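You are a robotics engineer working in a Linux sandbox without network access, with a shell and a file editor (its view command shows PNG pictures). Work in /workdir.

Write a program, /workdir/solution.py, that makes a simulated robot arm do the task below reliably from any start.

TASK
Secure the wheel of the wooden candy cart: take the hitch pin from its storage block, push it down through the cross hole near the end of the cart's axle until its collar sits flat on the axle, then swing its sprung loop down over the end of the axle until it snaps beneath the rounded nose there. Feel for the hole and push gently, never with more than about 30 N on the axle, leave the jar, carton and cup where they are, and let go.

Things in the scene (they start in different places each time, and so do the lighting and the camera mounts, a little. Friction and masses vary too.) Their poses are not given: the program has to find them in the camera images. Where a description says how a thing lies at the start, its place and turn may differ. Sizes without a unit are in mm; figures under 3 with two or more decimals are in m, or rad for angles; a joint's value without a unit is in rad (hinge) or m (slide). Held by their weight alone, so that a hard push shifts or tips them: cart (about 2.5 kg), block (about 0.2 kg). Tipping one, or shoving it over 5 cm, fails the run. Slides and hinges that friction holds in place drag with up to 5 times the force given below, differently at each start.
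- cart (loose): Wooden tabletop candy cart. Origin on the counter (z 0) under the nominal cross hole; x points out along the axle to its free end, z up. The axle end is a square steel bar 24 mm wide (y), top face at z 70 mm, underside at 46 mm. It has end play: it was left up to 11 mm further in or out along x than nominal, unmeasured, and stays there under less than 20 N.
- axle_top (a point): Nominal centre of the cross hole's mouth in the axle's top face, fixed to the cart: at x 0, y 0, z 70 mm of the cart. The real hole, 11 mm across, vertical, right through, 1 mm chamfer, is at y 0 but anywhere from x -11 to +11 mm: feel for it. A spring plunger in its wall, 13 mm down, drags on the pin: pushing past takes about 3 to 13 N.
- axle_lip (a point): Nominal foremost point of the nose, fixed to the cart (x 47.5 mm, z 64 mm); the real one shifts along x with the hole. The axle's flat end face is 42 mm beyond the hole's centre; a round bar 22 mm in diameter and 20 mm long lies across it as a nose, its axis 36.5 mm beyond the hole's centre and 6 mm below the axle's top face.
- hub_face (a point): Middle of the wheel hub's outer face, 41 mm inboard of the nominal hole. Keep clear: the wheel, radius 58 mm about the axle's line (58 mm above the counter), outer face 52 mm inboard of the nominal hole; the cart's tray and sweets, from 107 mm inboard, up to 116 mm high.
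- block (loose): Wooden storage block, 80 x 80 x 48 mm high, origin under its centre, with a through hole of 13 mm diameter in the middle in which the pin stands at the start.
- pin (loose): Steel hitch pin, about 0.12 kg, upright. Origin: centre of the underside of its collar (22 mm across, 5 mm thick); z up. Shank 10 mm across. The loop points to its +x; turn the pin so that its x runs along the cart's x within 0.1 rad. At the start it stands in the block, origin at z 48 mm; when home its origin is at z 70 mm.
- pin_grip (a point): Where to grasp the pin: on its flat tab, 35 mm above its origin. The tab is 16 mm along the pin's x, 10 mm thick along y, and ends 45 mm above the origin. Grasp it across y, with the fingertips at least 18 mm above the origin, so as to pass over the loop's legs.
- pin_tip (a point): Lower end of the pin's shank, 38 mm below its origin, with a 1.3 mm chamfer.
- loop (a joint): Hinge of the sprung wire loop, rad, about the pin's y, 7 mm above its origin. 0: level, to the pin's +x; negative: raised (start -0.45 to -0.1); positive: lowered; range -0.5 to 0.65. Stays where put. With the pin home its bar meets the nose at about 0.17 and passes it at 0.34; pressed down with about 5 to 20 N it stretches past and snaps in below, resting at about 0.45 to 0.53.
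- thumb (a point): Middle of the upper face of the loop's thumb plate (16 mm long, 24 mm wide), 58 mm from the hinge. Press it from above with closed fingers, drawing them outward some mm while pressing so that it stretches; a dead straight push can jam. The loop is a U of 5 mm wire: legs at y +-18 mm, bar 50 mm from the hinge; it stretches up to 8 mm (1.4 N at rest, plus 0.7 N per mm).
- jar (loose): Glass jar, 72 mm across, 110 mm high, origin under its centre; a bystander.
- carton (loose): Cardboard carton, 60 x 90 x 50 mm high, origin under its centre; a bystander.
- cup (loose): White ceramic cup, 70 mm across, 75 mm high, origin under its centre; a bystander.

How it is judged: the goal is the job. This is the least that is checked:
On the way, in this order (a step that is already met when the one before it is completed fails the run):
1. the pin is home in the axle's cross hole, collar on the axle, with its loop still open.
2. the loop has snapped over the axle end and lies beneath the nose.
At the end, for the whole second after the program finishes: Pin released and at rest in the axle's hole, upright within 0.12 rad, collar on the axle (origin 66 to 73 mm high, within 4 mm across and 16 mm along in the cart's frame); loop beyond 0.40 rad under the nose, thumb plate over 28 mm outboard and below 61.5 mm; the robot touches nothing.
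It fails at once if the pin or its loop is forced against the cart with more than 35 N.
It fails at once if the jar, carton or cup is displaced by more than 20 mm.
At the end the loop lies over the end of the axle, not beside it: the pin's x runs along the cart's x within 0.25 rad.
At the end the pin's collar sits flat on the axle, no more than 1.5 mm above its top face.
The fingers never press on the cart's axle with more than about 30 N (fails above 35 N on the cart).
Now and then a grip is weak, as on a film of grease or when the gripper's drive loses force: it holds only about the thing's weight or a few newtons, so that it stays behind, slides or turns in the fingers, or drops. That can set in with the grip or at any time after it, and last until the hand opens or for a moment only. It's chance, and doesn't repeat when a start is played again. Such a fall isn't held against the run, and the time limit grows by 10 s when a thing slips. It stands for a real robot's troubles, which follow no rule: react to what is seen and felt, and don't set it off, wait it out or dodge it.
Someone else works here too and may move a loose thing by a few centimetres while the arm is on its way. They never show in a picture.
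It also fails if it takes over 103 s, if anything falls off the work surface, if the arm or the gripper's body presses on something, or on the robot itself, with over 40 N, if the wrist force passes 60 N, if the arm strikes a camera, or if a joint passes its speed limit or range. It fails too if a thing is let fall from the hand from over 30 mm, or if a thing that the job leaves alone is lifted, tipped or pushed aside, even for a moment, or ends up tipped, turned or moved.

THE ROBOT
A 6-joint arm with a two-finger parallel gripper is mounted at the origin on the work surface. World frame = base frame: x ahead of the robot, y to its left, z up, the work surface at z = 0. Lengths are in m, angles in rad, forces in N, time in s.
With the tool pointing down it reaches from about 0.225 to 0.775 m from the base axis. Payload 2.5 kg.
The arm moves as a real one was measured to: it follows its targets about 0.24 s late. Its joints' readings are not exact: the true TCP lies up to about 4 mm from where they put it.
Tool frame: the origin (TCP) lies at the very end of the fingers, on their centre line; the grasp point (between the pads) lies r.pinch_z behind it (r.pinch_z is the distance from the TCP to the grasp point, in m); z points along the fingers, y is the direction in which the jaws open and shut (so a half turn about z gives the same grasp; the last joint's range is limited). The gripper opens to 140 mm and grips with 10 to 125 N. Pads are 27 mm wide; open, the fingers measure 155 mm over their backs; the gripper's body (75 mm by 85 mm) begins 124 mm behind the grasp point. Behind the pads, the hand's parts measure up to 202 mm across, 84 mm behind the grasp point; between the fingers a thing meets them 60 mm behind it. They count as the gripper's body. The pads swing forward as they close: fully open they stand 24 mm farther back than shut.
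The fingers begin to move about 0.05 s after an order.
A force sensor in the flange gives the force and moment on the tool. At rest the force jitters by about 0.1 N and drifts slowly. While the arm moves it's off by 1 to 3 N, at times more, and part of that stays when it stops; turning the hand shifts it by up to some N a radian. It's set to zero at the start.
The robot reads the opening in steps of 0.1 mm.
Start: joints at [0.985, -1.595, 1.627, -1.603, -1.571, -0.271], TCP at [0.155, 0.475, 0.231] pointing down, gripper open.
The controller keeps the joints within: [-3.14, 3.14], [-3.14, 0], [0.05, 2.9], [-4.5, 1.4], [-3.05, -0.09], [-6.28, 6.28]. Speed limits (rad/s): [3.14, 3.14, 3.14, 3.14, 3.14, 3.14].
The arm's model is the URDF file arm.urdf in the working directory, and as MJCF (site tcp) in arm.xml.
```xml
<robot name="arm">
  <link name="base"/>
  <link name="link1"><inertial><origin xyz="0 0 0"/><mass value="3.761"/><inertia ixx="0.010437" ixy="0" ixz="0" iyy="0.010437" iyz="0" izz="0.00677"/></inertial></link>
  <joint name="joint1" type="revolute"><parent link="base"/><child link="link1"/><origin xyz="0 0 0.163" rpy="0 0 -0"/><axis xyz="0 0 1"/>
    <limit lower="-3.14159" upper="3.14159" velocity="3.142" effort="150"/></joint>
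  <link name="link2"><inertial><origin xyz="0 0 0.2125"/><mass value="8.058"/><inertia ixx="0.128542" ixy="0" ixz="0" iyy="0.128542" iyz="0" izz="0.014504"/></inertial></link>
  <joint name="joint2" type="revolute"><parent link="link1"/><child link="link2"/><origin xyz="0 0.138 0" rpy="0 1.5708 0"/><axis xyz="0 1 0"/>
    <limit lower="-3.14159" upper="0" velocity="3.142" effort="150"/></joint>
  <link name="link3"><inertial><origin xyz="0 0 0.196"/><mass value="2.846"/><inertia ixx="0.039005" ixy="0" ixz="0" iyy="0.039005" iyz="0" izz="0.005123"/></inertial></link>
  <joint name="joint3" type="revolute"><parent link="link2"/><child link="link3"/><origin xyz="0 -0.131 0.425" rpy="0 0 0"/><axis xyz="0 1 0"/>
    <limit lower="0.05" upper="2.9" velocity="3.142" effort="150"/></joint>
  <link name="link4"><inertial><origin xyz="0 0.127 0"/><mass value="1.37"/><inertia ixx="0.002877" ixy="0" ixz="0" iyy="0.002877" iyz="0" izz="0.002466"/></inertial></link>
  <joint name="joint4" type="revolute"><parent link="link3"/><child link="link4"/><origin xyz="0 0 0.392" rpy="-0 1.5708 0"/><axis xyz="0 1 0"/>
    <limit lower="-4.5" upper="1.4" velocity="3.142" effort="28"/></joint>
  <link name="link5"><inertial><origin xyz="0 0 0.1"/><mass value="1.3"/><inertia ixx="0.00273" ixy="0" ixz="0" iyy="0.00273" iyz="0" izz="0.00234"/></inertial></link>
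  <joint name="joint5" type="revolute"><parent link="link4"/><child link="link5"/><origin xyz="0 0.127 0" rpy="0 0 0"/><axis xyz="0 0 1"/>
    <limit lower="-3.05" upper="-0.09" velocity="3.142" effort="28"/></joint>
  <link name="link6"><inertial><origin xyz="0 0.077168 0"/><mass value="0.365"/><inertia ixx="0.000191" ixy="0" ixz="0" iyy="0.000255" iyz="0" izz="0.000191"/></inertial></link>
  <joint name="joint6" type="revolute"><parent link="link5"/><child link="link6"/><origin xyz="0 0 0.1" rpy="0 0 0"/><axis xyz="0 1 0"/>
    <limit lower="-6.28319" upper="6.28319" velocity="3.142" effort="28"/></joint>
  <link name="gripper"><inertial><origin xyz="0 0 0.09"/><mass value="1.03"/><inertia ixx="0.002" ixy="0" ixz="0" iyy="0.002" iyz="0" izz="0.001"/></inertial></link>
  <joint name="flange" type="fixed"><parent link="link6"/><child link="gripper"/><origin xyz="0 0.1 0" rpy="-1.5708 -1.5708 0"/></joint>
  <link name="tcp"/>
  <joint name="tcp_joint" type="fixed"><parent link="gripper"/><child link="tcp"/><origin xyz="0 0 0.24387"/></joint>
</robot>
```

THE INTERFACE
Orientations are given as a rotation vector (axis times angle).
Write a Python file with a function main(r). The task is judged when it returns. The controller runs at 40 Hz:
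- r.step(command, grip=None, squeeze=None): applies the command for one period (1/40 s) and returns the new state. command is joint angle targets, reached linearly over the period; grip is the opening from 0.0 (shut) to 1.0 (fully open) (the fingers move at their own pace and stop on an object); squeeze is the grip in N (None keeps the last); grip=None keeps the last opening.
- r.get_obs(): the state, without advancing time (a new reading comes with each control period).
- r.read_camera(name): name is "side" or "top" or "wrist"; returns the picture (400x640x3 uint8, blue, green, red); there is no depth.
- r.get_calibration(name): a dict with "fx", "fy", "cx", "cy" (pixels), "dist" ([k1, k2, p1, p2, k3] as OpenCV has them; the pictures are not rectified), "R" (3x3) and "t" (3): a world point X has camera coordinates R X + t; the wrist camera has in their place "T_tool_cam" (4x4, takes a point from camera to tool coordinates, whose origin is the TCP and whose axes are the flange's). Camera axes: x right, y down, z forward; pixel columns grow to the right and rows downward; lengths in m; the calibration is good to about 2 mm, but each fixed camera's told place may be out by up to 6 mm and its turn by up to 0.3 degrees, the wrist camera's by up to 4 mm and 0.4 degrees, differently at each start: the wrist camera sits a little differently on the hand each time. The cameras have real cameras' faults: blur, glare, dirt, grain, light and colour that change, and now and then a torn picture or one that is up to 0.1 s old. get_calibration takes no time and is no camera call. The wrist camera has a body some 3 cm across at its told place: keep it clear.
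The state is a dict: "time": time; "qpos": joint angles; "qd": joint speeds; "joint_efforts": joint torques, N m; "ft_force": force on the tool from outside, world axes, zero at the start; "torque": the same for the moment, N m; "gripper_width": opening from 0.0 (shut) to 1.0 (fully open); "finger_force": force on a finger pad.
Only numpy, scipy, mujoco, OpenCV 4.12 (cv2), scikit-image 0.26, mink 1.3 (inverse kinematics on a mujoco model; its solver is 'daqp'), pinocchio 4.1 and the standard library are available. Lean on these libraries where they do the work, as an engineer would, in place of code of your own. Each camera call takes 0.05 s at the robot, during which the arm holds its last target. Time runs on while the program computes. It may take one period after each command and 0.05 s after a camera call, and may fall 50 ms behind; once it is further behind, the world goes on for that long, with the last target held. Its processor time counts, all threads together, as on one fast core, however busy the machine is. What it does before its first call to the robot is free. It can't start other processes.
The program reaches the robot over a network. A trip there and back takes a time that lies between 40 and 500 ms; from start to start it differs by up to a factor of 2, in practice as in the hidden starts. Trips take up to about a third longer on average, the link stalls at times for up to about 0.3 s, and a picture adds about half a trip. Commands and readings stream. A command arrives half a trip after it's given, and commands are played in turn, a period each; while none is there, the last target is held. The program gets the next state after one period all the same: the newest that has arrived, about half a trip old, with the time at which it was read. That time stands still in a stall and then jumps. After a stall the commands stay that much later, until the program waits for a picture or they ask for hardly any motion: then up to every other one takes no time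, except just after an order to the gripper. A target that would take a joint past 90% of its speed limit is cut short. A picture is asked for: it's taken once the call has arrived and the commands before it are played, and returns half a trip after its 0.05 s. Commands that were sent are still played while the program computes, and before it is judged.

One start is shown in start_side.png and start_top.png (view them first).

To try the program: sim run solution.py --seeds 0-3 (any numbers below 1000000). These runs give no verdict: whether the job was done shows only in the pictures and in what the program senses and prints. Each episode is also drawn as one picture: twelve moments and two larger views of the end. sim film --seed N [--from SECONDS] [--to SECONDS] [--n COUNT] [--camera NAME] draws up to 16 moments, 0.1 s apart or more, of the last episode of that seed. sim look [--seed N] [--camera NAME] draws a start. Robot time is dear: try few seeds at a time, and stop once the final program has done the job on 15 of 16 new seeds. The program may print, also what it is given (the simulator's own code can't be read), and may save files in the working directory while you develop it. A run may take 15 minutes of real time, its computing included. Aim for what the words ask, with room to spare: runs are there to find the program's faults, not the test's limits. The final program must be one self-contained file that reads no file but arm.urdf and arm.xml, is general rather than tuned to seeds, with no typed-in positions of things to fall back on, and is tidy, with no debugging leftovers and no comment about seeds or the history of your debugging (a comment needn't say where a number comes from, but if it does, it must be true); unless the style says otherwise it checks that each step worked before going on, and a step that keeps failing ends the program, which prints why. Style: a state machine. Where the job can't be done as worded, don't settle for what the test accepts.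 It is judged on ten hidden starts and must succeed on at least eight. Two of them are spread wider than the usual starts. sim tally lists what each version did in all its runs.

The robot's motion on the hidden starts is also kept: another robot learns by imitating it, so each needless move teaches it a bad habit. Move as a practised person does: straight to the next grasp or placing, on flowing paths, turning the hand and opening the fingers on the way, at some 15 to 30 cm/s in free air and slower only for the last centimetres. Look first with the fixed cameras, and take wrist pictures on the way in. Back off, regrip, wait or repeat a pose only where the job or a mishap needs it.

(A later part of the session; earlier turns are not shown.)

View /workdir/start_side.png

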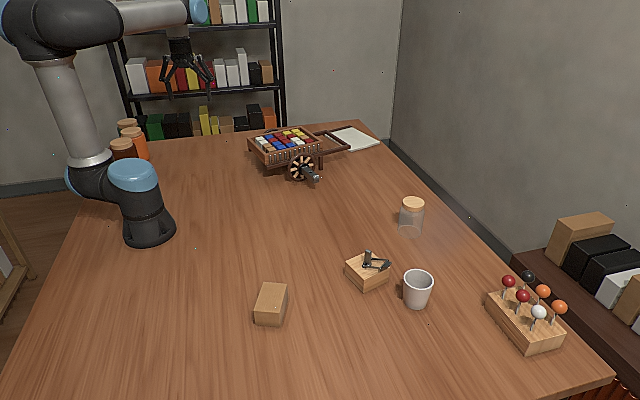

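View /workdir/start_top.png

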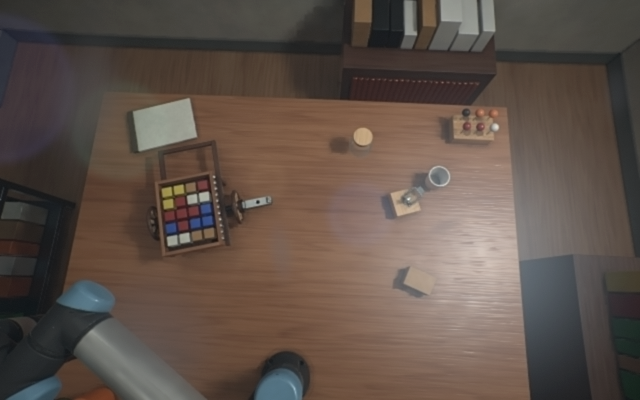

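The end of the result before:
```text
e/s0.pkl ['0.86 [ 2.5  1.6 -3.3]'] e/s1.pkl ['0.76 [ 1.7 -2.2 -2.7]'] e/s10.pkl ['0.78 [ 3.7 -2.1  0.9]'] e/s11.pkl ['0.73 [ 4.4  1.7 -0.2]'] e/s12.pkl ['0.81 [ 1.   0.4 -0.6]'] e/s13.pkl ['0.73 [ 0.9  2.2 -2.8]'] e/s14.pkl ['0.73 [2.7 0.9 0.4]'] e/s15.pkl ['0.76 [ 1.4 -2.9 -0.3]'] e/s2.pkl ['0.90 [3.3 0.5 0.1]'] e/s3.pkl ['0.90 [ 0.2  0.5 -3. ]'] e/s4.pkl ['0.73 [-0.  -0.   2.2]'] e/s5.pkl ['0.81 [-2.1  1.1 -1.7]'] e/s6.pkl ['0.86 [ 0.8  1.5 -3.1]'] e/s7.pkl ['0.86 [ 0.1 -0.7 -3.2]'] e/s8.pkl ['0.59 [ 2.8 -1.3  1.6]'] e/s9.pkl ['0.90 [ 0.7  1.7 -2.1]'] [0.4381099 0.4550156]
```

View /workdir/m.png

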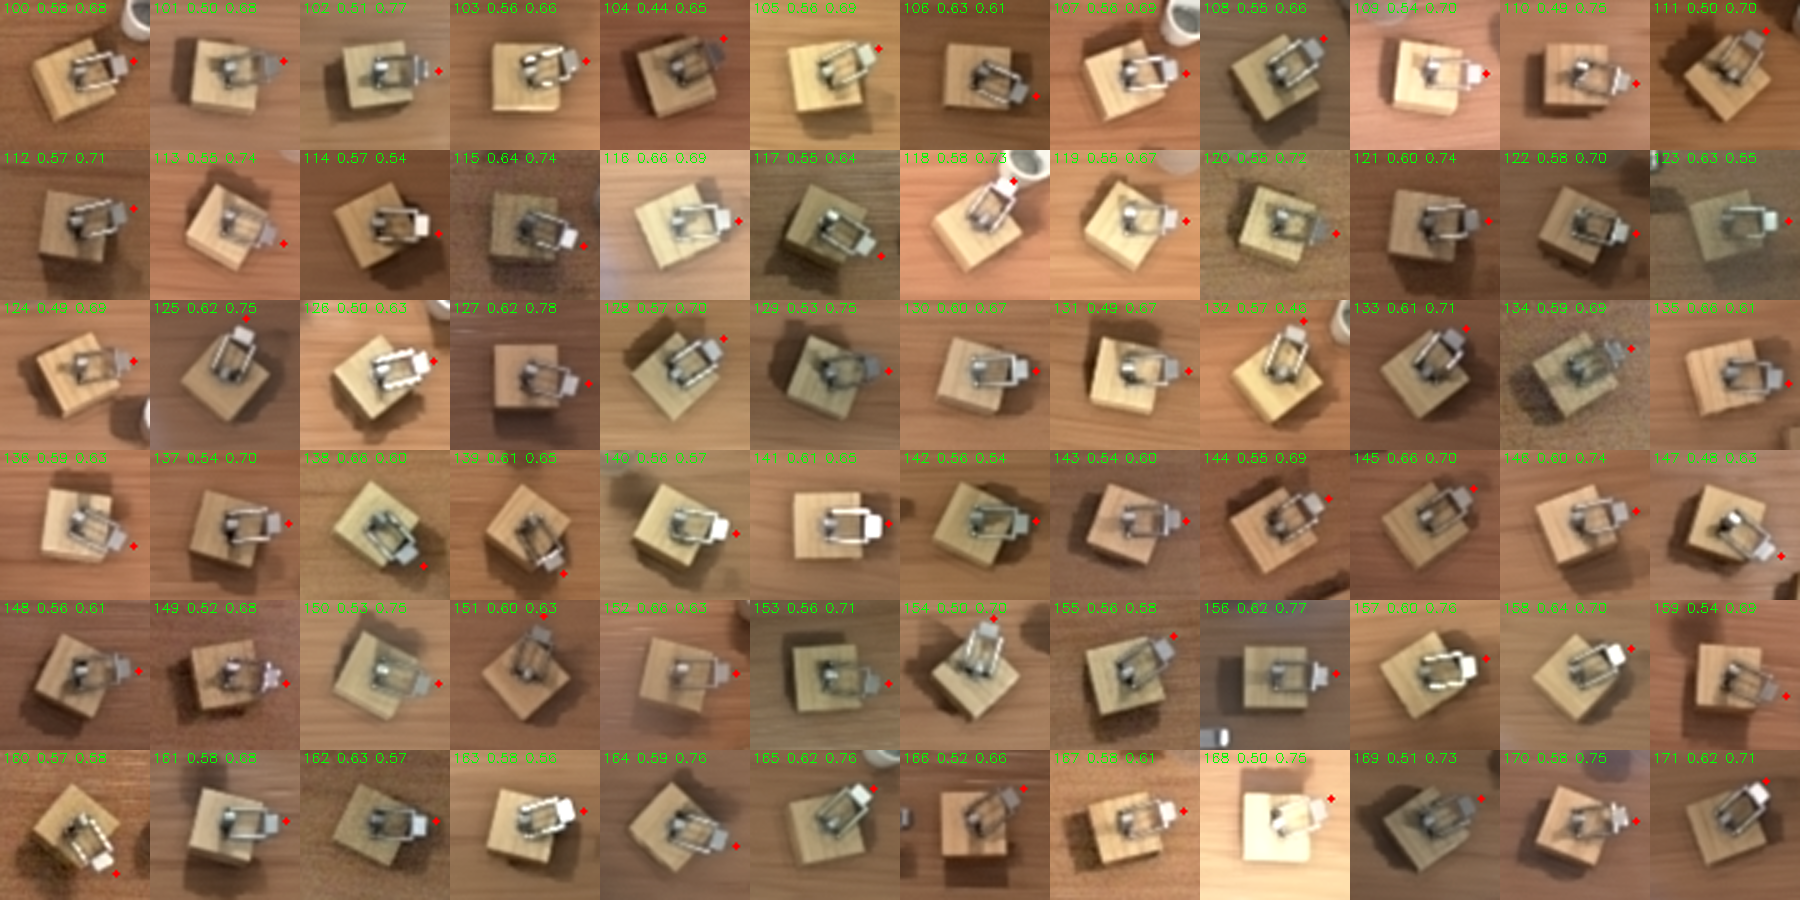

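```bash
cd /workdir && wc -l solution.py && sed -n 1,480p solution.py
```

```bash
cd /workdir && sed -n 481,1100p solution.py
```

```text
1072 solution.py
"""Pin the candy cart's wheel: fetch the hitch pin, seat it in the axle, snap its loop shut.

The fixed cameras find cart and pin roughly.  The wrist camera, calibrated on the
fingers it sees, then measures the pin and the hole.  Contact is made by feel.

A pose is (x, y, z, yaw, pitch) of a frame with z up.  The hand frame has its origin
at the TCP and its x towards the wrist camera; it is held parallel to the pin's frame,
so the camera looks down through the loop.  Units are m, rad, N and s unless marked mm.
"""
import functools
import itertools

import cv2
import mink
import mujoco
import numpy as np
from scipy.optimize import least_squares
from scipy.spatial.transform import Rotation

cv2.setNumThreads(1)

# ---------------------------------------------------------------- sizes and settings
DT = 1 / 40
BLOCK_TOP, AXLE_TOP, SWEETS_TOP = 0.048, 0.070, 0.112
SWEETS_TO_HOLE = 0.211          # middle of the tray to the nominal hole, along the axle
SHANK, TAB_MIDDLE, HINGE_Z = 0.038, 0.035, 0.007
PLATE_END, PLATE_FACE = 0.067, 0.002    # thumb plate: end from the hinge, face above the wire's centre
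PAD_HALF = 0.0135
SNAPPED = 0.42                  # loop angle from which it lies beneath the nose
JAW_SPAN = 0.140

GRIP_HEIGHT = 0.024             # fingertips above the pin's origin
OPEN, AJAR, SQUEEZE = 0.35, 0.10, 50.0
LOOK_HEIGHT = 0.070             # fingertips above the pin's origin while looking at it
CARRY_Z = 0.190                 # the pin's tip clears the jar and the wheel
FAST, NEAR = 0.28, 0.10
PUSH_LIMIT = 26.0               # most that a push could reach if it were blocked outright

JOINT_STIFFNESS = np.array([6500, 6500, 6500, 1700, 1700, 1700.0])     # N m/rad
GRIP_COMPLIANCE = 0.02e-3       # m/N that the joint readings don't show
FLIP = np.diag([1.0, -1.0, -1.0, 1.0])      # hand frame <-> tool frame


class Failure(Exception):
    """The job cannot go on."""


# ---------------------------------------------------------------- geometry
def frame(x=0.0, y=0.0, z=0.0, yaw=0.0, pitch=0.0):
    c, s, cp, sp = np.cos(yaw), np.sin(yaw), np.cos(pitch), np.sin(pitch)
    return np.array([[c * cp, -s, c * sp, x], [s * cp, c, s * sp, y], [-sp, 0, cp, z], [0, 0, 0, 1]])


def pose_of(T):
    return np.array([*T[:3, 3], np.arctan2(-T[0, 1], T[1, 1]), np.arctan2(-T[2, 0], T[2, 2])])


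def apply(T, points):
    return np.asarray(points) @ T[:3, :3].T + T[:3, 3]


def shifted(pose, x=0.0, y=0.0, z=0.0):
    """The pose moved along its own heading, to its left, and straight up."""
    c, s = np.cos(pose[3]), np.sin(pose[3])
    return pose + np.array([c * x - s * y, s * x + c * y, z, 0, 0])


def wrap(angle):
    return (angle + np.pi) % (2 * np.pi) - np.pi


# ---------------------------------------------------------------- fixed cameras
def paint(half, ground, boxes, block_turn=None):
    """A plan drawing, 1 mm a pixel; boxes are (x0, x1, y0, y1, colour)."""
    image = np.full((2 * half + 1, 2 * half + 1, 3), ground, np.uint8)
    for turn in [] if block_turn is None else np.atleast_1d(block_turn):
        corners = cv2.boxPoints(((half, half), (80, 80), float(turn)))
        cv2.fillPoly(image, [corners.round().astype(np.int32)], (100, 160, 200))
    for x0, x1, y0, y1, colour in boxes:
        cv2.rectangle(image, (half + x0, half + y0), (half + x1, half + y1), colour, -1)
    return image


def draw_tray():
    colours = dict(Y=(60, 205, 220), T=(75, 125, 170), R=(55, 55, 165), W=(215, 215, 215), B=(185, 90, 65))
    boxes = [(-81, 81, -103, 103, (30, 35, 50))]
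    for j, row in enumerate(['WWTT', 'BRBB', 'RRRB', 'YRWW', 'YYTR']):
        for i, sweet in enumerate(row):
            x, y = 38 * i - 57, 38 * j - 76
            boxes.append((x - 16, x + 16, y - 16, y + 16, colours[sweet]))
    return paint(110, (70, 100, 145), boxes)


def draw_pin(block_turn):
    wire = (115, 118, 120)
    return paint(72, (75, 112, 160), [
        (0, 48, -16, 16, (75, 115, 145)), (-3, 48, 16, 20, wire), (-3, 48, -20, -16, wire),
        (46, 50, -20, 20, wire), (50, 65, -12, 12, (170, 170, 170)),
        (-3, 3, -20, 20, (80, 82, 85)), (-10, 10, -10, 10, (90, 92, 95))], block_turn)


def draw_round(*discs):
    image = paint(54, (75, 112, 160), [])
    for radius, colour in discs:
        cv2.circle(image, (54, 54), radius, colour, -1)
    return image


TRAY_DRAWING = draw_tray()
CUP_DRAWING = draw_round((35, (215, 215, 215)), (29, (140, 140, 140)))
JAR_DRAWING = draw_round((33, (120, 180, 220)))
PIN_DRAWINGS = [draw_pin(turn) for turn in range(0, 90, 15)]
PIN_DRAWING = np.mean(PIN_DRAWINGS, axis=0).astype(np.uint8)


class FixedView:
    """A fixed camera's picture, in which plan drawings are sought."""

    def __init__(self, image, calibration):
        self.image, self.cal = cv2.GaussianBlur(image, (0, 0), 0.7), calibration

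    @staticmethod
    def features(image, blur):
        """Local contrast in brightness and colour, which changes of the light leave alone."""
        b, g, r = cv2.split(np.log(image.astype(np.float32) + 12))
        f = cv2.merge([0.8 * g, g - r, b - g])
        return f - cv2.GaussianBlur(f, (0, 0), blur)

    def plan(self, xs, ys, z):
        c = self.cal
        p = np.stack(np.broadcast_arrays(xs[None], ys[:, None], z), -1) @ c['R'].T + c['t']
        uv = p[..., :2] / p[..., 2:]
        r2 = (uv ** 2).sum(-1, keepdims=True)
        uv = uv * (1 + c['dist'][0] * r2 + c['dist'][1] * r2 ** 2) * [c['fx'], c['fy']] + [c['cx'], c['cy']]
        return cv2.remap(self.image, uv.astype(np.float32), None, cv2.INTER_LINEAR, borderMode=cv2.BORDER_REPLICATE)

    def match(self, drawing, z, centre, reach, cell, yaws, count=1):
        """The best places for a drawing at height z, as (score, pose)."""
        half, mm = drawing.shape[0] // 2, cell * 1000
        m = int(half / mm)
        blur = m / 4.5
        xs, ys = (c + cell * np.arange(-n - m, n + m + 1)
                  for c, n in zip(centre[:2], np.ceil(np.broadcast_to(reach, 2) / cell)))
        plan = self.features(self.plan(xs, ys, z), blur)
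        drawing = cv2.GaussianBlur(drawing, (0, 0), max(2.5, mm / 2))
        scores = []
        for yaw in yaws:
            turn = mm * frame(yaw=-yaw)[:2, :2]
            small = cv2.warpAffine(drawing, np.c_[turn, half - turn @ [m, m]], (2 * m + 1, 2 * m + 1),
                                   flags=cv2.INTER_LINEAR | cv2.WARP_INVERSE_MAP, borderMode=cv2.BORDER_REPLICATE)
            scores.append(cv2.matchTemplate(plan, self.features(small, blur), cv2.TM_CCOEFF_NORMED))
        scores = np.array(scores)
        best, found = scores.max(0), []
        for _ in range(count):
            _, score, _, (i, j) = cv2.minMaxLoc(best)
            found.append((score, np.array([xs[i + m], ys[j + m], z, yaws[scores[:, j, i].argmax()], 0])))
            cv2.circle(best, (i, j), int(0.05 / cell), -1, -1)
        return found

    def find_hole(self):
        """Score and pose of the nominal cross hole, from the sweets in the cart's tray."""
        _, tray = self.match(TRAY_DRAWING, SWEETS_TOP, (0.48, 0), (0.36, 0.70), 0.012,
                             np.arange(-np.pi, np.pi, 0.2))[0]
        score, tray = self.match(TRAY_DRAWING, SWEETS_TOP, tray, 0.012, 0.004,
                                 tray[3] + np.arange(-0.14, 0.15, 0.02))[0]
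        return score, shifted(tray, x=SWEETS_TO_HOLE, z=AXLE_TOP - SWEETS_TOP)

    def find_pin(self):
        """Score and pose of the pin standing in its block."""
        z, found = BLOCK_TOP + HINGE_Z, []
        for _, rough in self.match(PIN_DRAWING, z, (0.48, 0), (0.30, 0.60), 0.006,
                                   np.arange(-np.pi, np.pi, 0.4), count=3):
            found += [self.match(drawing, z, rough, 0.008, 0.004, rough[3] + np.array([-0.2, 0, 0.2]))[0]
                      for drawing in PIN_DRAWINGS]
        score, pin = max(found, key=lambda item: item[0])
        return score, shifted(pin, z=-HINGE_Z)

    def find_tall_things(self):
        """The middles of the cup's rim and of the jar's lid."""
        return [self.match(drawing, z, (0.52, 0), (0.34, 0.60), 0.005, [0.0])[0][1][:3]
                for drawing, z in ((CUP_DRAWING, 0.075), (JAR_DRAWING, 0.110))]


# ---------------------------------------------------------------- wrist camera
def outline(segments, step):
    """Segments (mm), the thing on their left as the camera sees it, cut into short pieces (m)."""
    pieces = []
    for a, b in np.array(segments, float):
        points = np.linspace(a, b, max(1, round(np.linalg.norm(b - a) / step)) + 1)
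        pieces += zip(points[:-1], points[1:])
    return np.array(pieces) / 1000


def with_mirror(segments):
    return segments + [((b[0], -b[1], b[2]), (a[0], -a[1], a[2])) for a, b in segments]


# The fingers' silhouette in the hand frame, at the opening OPEN.
FINGER_EDGES = np.concatenate([
    outline(with_mirror([((13.5, 25.3, 2.2), (13.5, 31, 2.2)), ((13.5, 48.5, 78.3), (13.5, 52, 78.3)),
                         ((13.5, 37.5, 88), (13.5, 40.5, 88))]), 1.5),
    outline(with_mirror([((13.5, 31.7, 4), (13.5, 31.7, 40)), ((13.5, 54.2, 88), (13.5, 56, 125))]), 5),
    outline([((-12, -24.9, 1), (12, -24.9, 1)), ((-13.5, -25.3, 55), (-13.5, -25.3, 4))], 5)[:, ::-1]])
LOOP_EDGES = outline(with_mirror([
    ((50, 20.5, 0), (5, 20.5, 0)), ((6, 15.5, 0), (46, 15.5, 0)), ((47.5, 14, 0), (47.5, 0, 0)),
    ((52.5, 13, 0), (52.5, 19, 0)), ((65, 12, 1.3), (54, 12, 1.3)), ((67, 0, 1.3), (67, 11, 1.3))]), 4.5)
HINGE_EDGES = outline(with_mirror([((-3, 20.5, 7), (-3, 15.5, 7))]), 2)
TAB_EDGES = outline(with_mirror([((-8, 4.5, 45), (-8, 0, 45)), ((7, 5, 45), (-7, 5, 45))]), 4)
RIM = [(5.8 * np.cos(a), -5.8 * np.sin(a), -0.5) for a in np.linspace(0, 2 * np.pi, 17)]
HOLE_EDGES = outline(list(zip(RIM[:-1], RIM[1:])), 5)
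AXLE_EDGES = np.concatenate([HOLE_EDGES, outline(with_mirror([
    ((41, 12, 0), (-28, 12, 0)), ((47.5, 0, -6), (47.5, 9, -6))]), 4.5)])


def loop_frame(angle):
    return frame(z=HINGE_Z, pitch=angle)


def pin_edges(pose, loop, tab=True):
    edges = [apply(loop_frame(loop), LOOP_EDGES), HINGE_EDGES] + [TAB_EDGES] * tab
    return apply(frame(*pose), np.concatenate(edges))


def rod(a, b, radius):
    """Corners (m) of a round bar along a coordinate axis, from a to b (mm)."""
    across = np.eye(3)[np.equal(a, b)]
    ring = [radius * (np.cos(t) * across[0] + np.sin(t) * across[1]) for t in np.arange(12) * np.pi / 6]
    return np.concatenate([np.add(a, ring), np.add(b, ring)]) / 1000


def box(*ranges):
    return np.array(list(itertools.product(*ranges))) / 1000


# The pin as convex solids, for seeing it from any side.
PIN_SOLIDS = [rod((0, 0, -38), (0, 0, 0), 5), rod((0, 0, 0), (0, 0, 5), 11),
              rod((0, -21, 7), (0, 21, 7), 3), box((-8, 8), (-5, 5), (5, 45))]
LOOP_SOLIDS = [rod((0, -18, 0), (50, -18, 0), 2.5), rod((0, 18, 0), (50, 18, 0), 2.5),
               rod((50, -20, 0), (50, 20, 0), 2.5), box((51, 67), (-12, 12), (-1.5, 1.5))]
# Ways in which a fallen pin rests, as the points (mm) of pin and loop that touch the counter:
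# on tip and thumb plate, on either side with the tab or the tip down, or on its back.
RESTS = [([(4.5, 0, -37.5)], [(67, 12, -1.5), (67, -12, -1.5)])]
for side in (1, -1):
    RESTS += [([end, (0, 21.5 * side, 7)], [(50, 20.5 * side, 0)])
              for end in ((-8, 5 * side, 45), (0, 4.5 * side, -37.5))]
    RESTS += [([(-8, 5 * side, 45), (-10.2, 4.2 * side, 2), (-3, 21 * side, 7)], [])]


def pin_solids(loop):
    return PIN_SOLIDS + [apply(loop_frame(loop), solid) for solid in LOOP_SOLIDS]


def lying_frame(rest, x):
    """Frame of a pin on the counter; x is its place, its tip's heading, two small tilts, and the loop's angle."""
    a, b, c = *np.divide(rest[0], 1000), *apply(loop_frame(x[5]), np.reshape(rest[1], (-1, 3)) / 1000)
    up = np.cross(b - a, c - a)
    up /= np.linalg.norm(up) * -np.sign(up @ a)
    ahead = up * up[2] - [0, 0, 1]
    ahead /= np.linalg.norm(ahead)
    T = np.eye(4)
    T[:3, :3] = Rotation.from_euler('ZYX', x[2:5]).as_matrix() @ [ahead, np.cross(up, ahead), up]
    T[:3, 3] = *x[:2], -up @ a
    return T


class EdgeImage:
    """Fits outlines to the places where a picture's value falls from the thing to its background."""
    BORDER = 100

    def __init__(self, image, weights, hidden=None):
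        log = np.log(cv2.GaussianBlur(image.astype(np.float32), (0, 0), 0.9) + 10)
        self.value = log @ np.float32(weights)
        self.visible = np.ones_like(self.value) if hidden is None else np.float32(hidden == 0)
        grain = np.median(np.abs(np.diff(self.value[:200, 200:450:2], axis=0)))
        self.weakest_edge = max(0.012, 3 * grain)

    @staticmethod
    def normals(pieces):
        along = pieces[:, 1] - pieces[:, 0]
        return np.c_[-along[:, 1], along[:, 0]] / np.linalg.norm(along, axis=1)[:, None]

    @functools.cached_property
    def slope(self):
        """Edge directions at half size, with strong edges counting no more than clear ones."""
        soft = cv2.pyrDown(self.value)
        slope = np.array([cv2.Sobel(soft, cv2.CV_32F, *order, scale=-1 / 8) for order in ((1, 0), (0, 1))])
        size = np.hypot(*slope)
        slope *= self.visible[::2, ::2] / (size + 2 * np.median(size) + 0.004)
        return np.pad(slope, ((0, 0), (self.BORDER,) * 2, (self.BORDER,) * 2))

    def slide(self, pieces, reach):
        """Slide an outline by up to reach pixels: its best score, and where its middle is then."""
        n = reach // 2
        score = np.zeros((2 * n + 1, 2 * n + 1), np.float32)
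        corners = (pieces.mean(1) / 2).round().astype(int) + self.BORDER - n
        corners = corners.clip(0, np.array(self.slope.shape[:0:-1]) - 2 * n - 1)
        for (u, v), (nu, nv) in zip(corners, self.normals(pieces).astype(np.float32)):
            window = self.slope[:, v:v + 2 * n + 1, u:u + 2 * n + 1]
            score += nu * window[0] + nv * window[1]
        _, best, _, place = cv2.minMaxLoc(score)
        return best, pieces.mean((0, 1)) + 2.0 * (np.array(place) - n)

    def search(self, model, guesses, reach):
        """The guess that slides into the best place, with its first two parameters set to put it there."""
        (_, middle), guess = max(((self.slide(model(g), reach), g) for g in guesses), key=lambda item: item[0][0])
        xy = least_squares(lambda p: model(np.r_[p, guess[2:]]).mean((0, 1)) - middle, guess[:2], method='lm').x
        return np.r_[xy, guess[2:]]

    def measure(self, pieces, reach):
        """Each piece's strongest edge within reach pixels: point, normal, strength, and whether in view."""
        normal, steps = self.normals(pieces), np.arange(-reach - 0.5, reach + 0.6, 0.5)
        feet = np.linspace(pieces[:, 0], pieces[:, 1], 9, axis=1)[:, 1::2]
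        grid = np.float32(feet[:, :, None] + normal[:, None, None] * steps[:, None]).reshape(-1, len(steps), 2)
        value, seen = (cv2.remap(layer, grid, None, cv2.INTER_LINEAR).reshape(len(pieces), 4, -1).mean(1)
                       for layer in (self.value, self.visible))
        fall = (value[:, :-2] - value[:, 2:]) * (seen[:, 1:-1] > 0.7)
        rows, k = np.arange(len(pieces)), fall.argmax(1).clip(1, len(steps) - 4)
        before, peak, after = fall[rows, k - 1], fall[rows, k], fall[rows, k + 1]
        offset = steps[k + 1] + np.clip((before - after) / np.minimum(before - 2 * peak + after, -1e-6), -1, 1) / 4
        return pieces.mean(1) + normal * offset[:, None], normal, peak, seen[:, len(steps) // 2] > 0.9

    def fit(self, model, start, spread, prior=None):
        """Refine the parameters, which stay near their prior by the given spread.

        Returns them, which pieces lie on an edge, and which are in view.  A further
        unknown takes up the even swelling of an outline by blur and glare."""
        prior, spread = np.r_[start if prior is None else prior, 0], np.r_[spread, 0.4]
        z, eye = (np.r_[start, 0] - prior) / spread, np.eye(len(spread))
        for reach in (5, 4, 3, 3, 2, 2):
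            x = (prior + z * spread)[:-1]
            pieces = model(x)
            point, normal, strength, seen = self.measure(pieces, reach)
            middle = pieces.mean(1)
            moves = [(model(x + 0.01 * (spread * e)[:-1]).mean(1) - middle) * 100 for e in eye[:-1]]
            jacobian = np.c_[np.einsum('kij,ij->ik', moves, normal), np.full(len(pieces), spread[-1])]
            gap = ((point - middle) * normal).sum(1) - z[-1] * spread[-1]
            trust = np.clip(strength / max(0.01, np.percentile(strength, 60)), 0, 1) * seen
            step = np.zeros_like(z)
            for _ in range(4):
                weight = trust / (1 + ((gap - jacobian @ step) / (0.35 * reach)) ** 2) / 0.7 ** 2
                step = np.linalg.solve(jacobian.T * weight @ jacobian + eye, jacobian.T * weight @ gap - z)
            z = z + step
        on_edge = (np.abs(gap - jacobian @ step) < 1.0) & (strength > self.weakest_edge) & seen
        return (prior + z * spread)[:-1], on_edge, seen


class WristCamera:
    """Measures fingers, pin and axle in the wrist camera's pictures."""
    DARK, STEEL, AXLE = (0.2, 0, -1), (1, 0, -0.87), (1, 0, -0.5)     # weights of log blue, green, red

    def __init__(self, calibration):
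        self.focal = np.array([calibration['fx'], calibration['fy']])
        self.centre = np.array([calibration['cx'], calibration['cy']])
        self.told = self.mount = FLIP @ calibration['T_tool_cam']
        self.calibrated = False

    def project(self, points, camera):
        p = (points - camera[:3, 3]) @ camera[:3, :3]
        return p[..., :2] / p[..., 2:] * self.focal + self.centre

    def calibrate(self, image):
        """Find where the camera really sits, from the fingers' silhouette."""
        def mount(x):
            T = self.told.copy()
            T[:3, 3] += x[:3]
            T[:3, :3] = T[:3, :3] @ Rotation.from_rotvec(x[3:]).as_matrix()
            return T

        def model(x):
            return self.project(FINGER_EDGES, mount(x))

        edges = EdgeImage(image, self.DARK)
        guesses = [np.array([x, y, z, 0, 0, 0]) for x, y, z in
                   np.array(np.meshgrid(*[[-0.003, 0, 0.003]] * 3)).reshape(3, -1).T]
        x, on_edge, _ = edges.fit(model, edges.search(model, guesses, 6), [0.003] * 3 + [0.0015] * 3, np.zeros(6))
        if on_edge.mean() > 0.4:
            self.mount, self.calibrated = mount(x), True
        return on_edge.mean()

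    def find_pin(self, image, hand, near, turns, loops, z_spread):
        """An upright pin near a pose: its pose, its loop's angle, and the share of its outline seen."""
        def model(x):
            return self.project(pin_edges(x[:4], x[4]), hand @ self.mount)

        edges = EdgeImage(image, self.STEEL)
        guesses = [np.r_[near[:3], near[3] + turn, loop] for turn in turns for loop in loops]
        x, on_edge, _ = edges.fit(model, edges.search(model, guesses, 110), [0.01, 0.01, z_spread, 0.2, 0.3])
        return np.r_[x[:4], 0], x[4], on_edge.mean()

    def measure_loop(self, image, hand, pin):
        """The loop's angle on a pin whose place is known, and the share of the loop's outline seen."""
        def model(x):
            return self.project(apply(frame(*x[:2], pin[2], x[2]) @ loop_frame(x[3]), LOOP_EDGES), hand @ self.mount)

        edges = EdgeImage(image, self.STEEL)
        fits = [edges.fit(model, np.r_[pin[:2], pin[3], loop], [1e-4, 1e-4, 0.05, 0.2]) for loop in (0.5, 0.15, -0.3)]
        x, on_edge, _ = max(fits, key=lambda fit: fit[1].mean())
        return x[3], on_edge.mean()

    def find_held_pin(self, image, loop):
        """The gripped pin's pose in the hand, and the share of its outline seen.

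        It is taken to sit as it was gripped unless a slid or turned pin fits clearly better."""
        def pose(x):
            pivot = frame(z=TAB_MIDDLE)
            return pose_of(frame(x[0], x[1], -GRIP_HEIGHT - x[4], x[2]) @ pivot @ frame(pitch=x[5]) @ np.linalg.inv(pivot))

        def model(x):
            return self.project(pin_edges(pose(x), x[3], tab=False), self.mount)

        edges, gripped = EdgeImage(image, self.STEEL), np.array([0, 0, 0, loop, 0, 0])
        x, on_edge, _ = edges.fit(model, gripped, [0.0005, 0.0005, 0.01, 0.01, 1e-5, 1e-4])
        if on_edge.mean() < 0.65:
            guesses = [gripped + [0, 0, 0, 0, drop, tilt] for drop in (0, 0.006, 0.012, 0.018)
                       for tilt in np.arange(-0.2, 0.8, 0.1)]
            slipped, slipped_on_edge, _ = edges.fit(model, edges.search(model, guesses, 4),
                                                    [0.001, 0.001, 0.02, 0.02, 0.008, 0.2], gripped)
            if slipped_on_edge.mean() > on_edge.mean() + 0.2:
                x, on_edge = slipped, slipped_on_edge
        return pose(x), on_edge.mean()

    def lying_model(self, rest, guess, camera):
        """Outline model of a fallen pin, made of the edges that bound its silhouette at the guess."""
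        T = lying_frame(rest, guess)
        mask, segments = np.zeros((400, 640), np.uint8), []
        for solid, placed in zip(PIN_SOLIDS + LOOP_SOLIDS, pin_solids(guess[5])):
            pixels = np.float32(self.project(apply(T, placed), camera))
            hull = cv2.convexHull(pixels, clockwise=True, returnPoints=False).ravel()
            cv2.fillConvexPoly(mask, pixels[hull].round().astype(np.int32), 1)
            segments.append(np.stack([solid[hull], solid[np.roll(hull, -1)]], 1) * 1000)
        body, loop = (outline(part[np.linalg.norm(part[:, 0] - part[:, 1], axis=1) > 3], 5) for part in
                      (np.concatenate(segments[:len(PIN_SOLIDS)]), np.concatenate(segments[len(PIN_SOLIDS):])))

        def model(x):
            return self.project(apply(lying_frame(rest, x), np.concatenate([body, apply(loop_frame(x[5]), loop)])), camera)

        pieces = model(guess)
        u, v = (pieces.mean(1) + 2 * EdgeImage.normals(pieces)).round().astype(int).clip(0, [639, 399]).T
        bounding = mask[v, u] == 0
        return lambda x: model(x)[bounding]

    def find_fallen_pin(self, image, hand, near, loop, reach, hole):
        """A pin lying on the counter near a place: its frame, loop angle, and the share of its outline seen."""
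        fingers = [[(14, y, 0), (-14, y, 0), (-14, y, 65), (-40, 0, 140), (20, y * 3, 140), (14, y * 2.4, 75), (14, y * 1.4, 0)]
                   for y in (24, -24)]
        cart = [box((-330, -60), (-125, 125), (0, 45)) * 1000, box((-70, -45), (-60, 60), (-12, 45)) * 1000]
        hidden = self.mask(image.shape, [(np.eye(4), fingers), (np.linalg.inv(hand) @ frame(*hole), cart)])
        edges, camera = EdgeImage(image, self.STEEL, hidden), hand @ self.mount

        def best_guess(rest, guesses, reach):
            models = [self.lying_model(rest, guess, camera) for guess in guesses]
            k = np.argmax([edges.slide(model(guess), reach)[0] for model, guess in zip(models, guesses)])
            return edges.search(models[k], [guesses[k]], reach)

        found = []
        for rest in RESTS:
            x = best_guess(rest, [np.r_[near[:2], heading, 0, 0, loop] for heading in np.arange(-np.pi, np.pi, 0.18)], reach)
            x = prior = best_guess(rest, [np.r_[x[:2], x[2] + turn, 0, 0, angle] for turn in (-0.07, 0, 0.07)
                                          for angle in np.arange(-0.5, 0.25, 0.1)], 14)
            for _ in range(2):
                x, on_edge, _ = edges.fit(self.lying_model(rest, x, camera), x, [0.01, 0.01, 0.2, 0.015, 0.015, 0.1], prior)
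            found.append((lying_frame(rest, x), x[5], on_edge.mean()))
        return max(found, key=lambda item: item[2])

    def mask(self, shape, groups):
        """Mask of convex shapes, given as groups of (frame in the hand, lists of corners in mm)."""
        mask = np.zeros(shape[:2], np.uint8)
        for T, shapes in groups:
            for corners in shapes:
                pixels = self.project(apply(T, np.divide(corners, 1000)), self.mount)
                cv2.fillConvexPoly(mask, cv2.convexHull(pixels.round().astype(np.int32)), 1)
        return mask

    def hidden_by(self, shape, held, loop):
        """Mask of what the fingers and the held pin cover."""
        pin = frame(*held)
        on_loop = [[(0, y - 4, 0), (54, y - 4, 0), (54, y + 4, 0), (0, y + 4, 0)] for y in (-18, 18)]
        on_loop += [[(46, -22, 0), (54, -22, 0), (54, 22, 0), (46, 22, 0)],
                    [(50, -14, 1), (69, -14, 1), (69, 14, 1), (50, 14, 1)]]
        on_pin = [[(4, -22, 7), (-30, -22, 7), (-30, 22, 7), (4, 22, 7)]]
```

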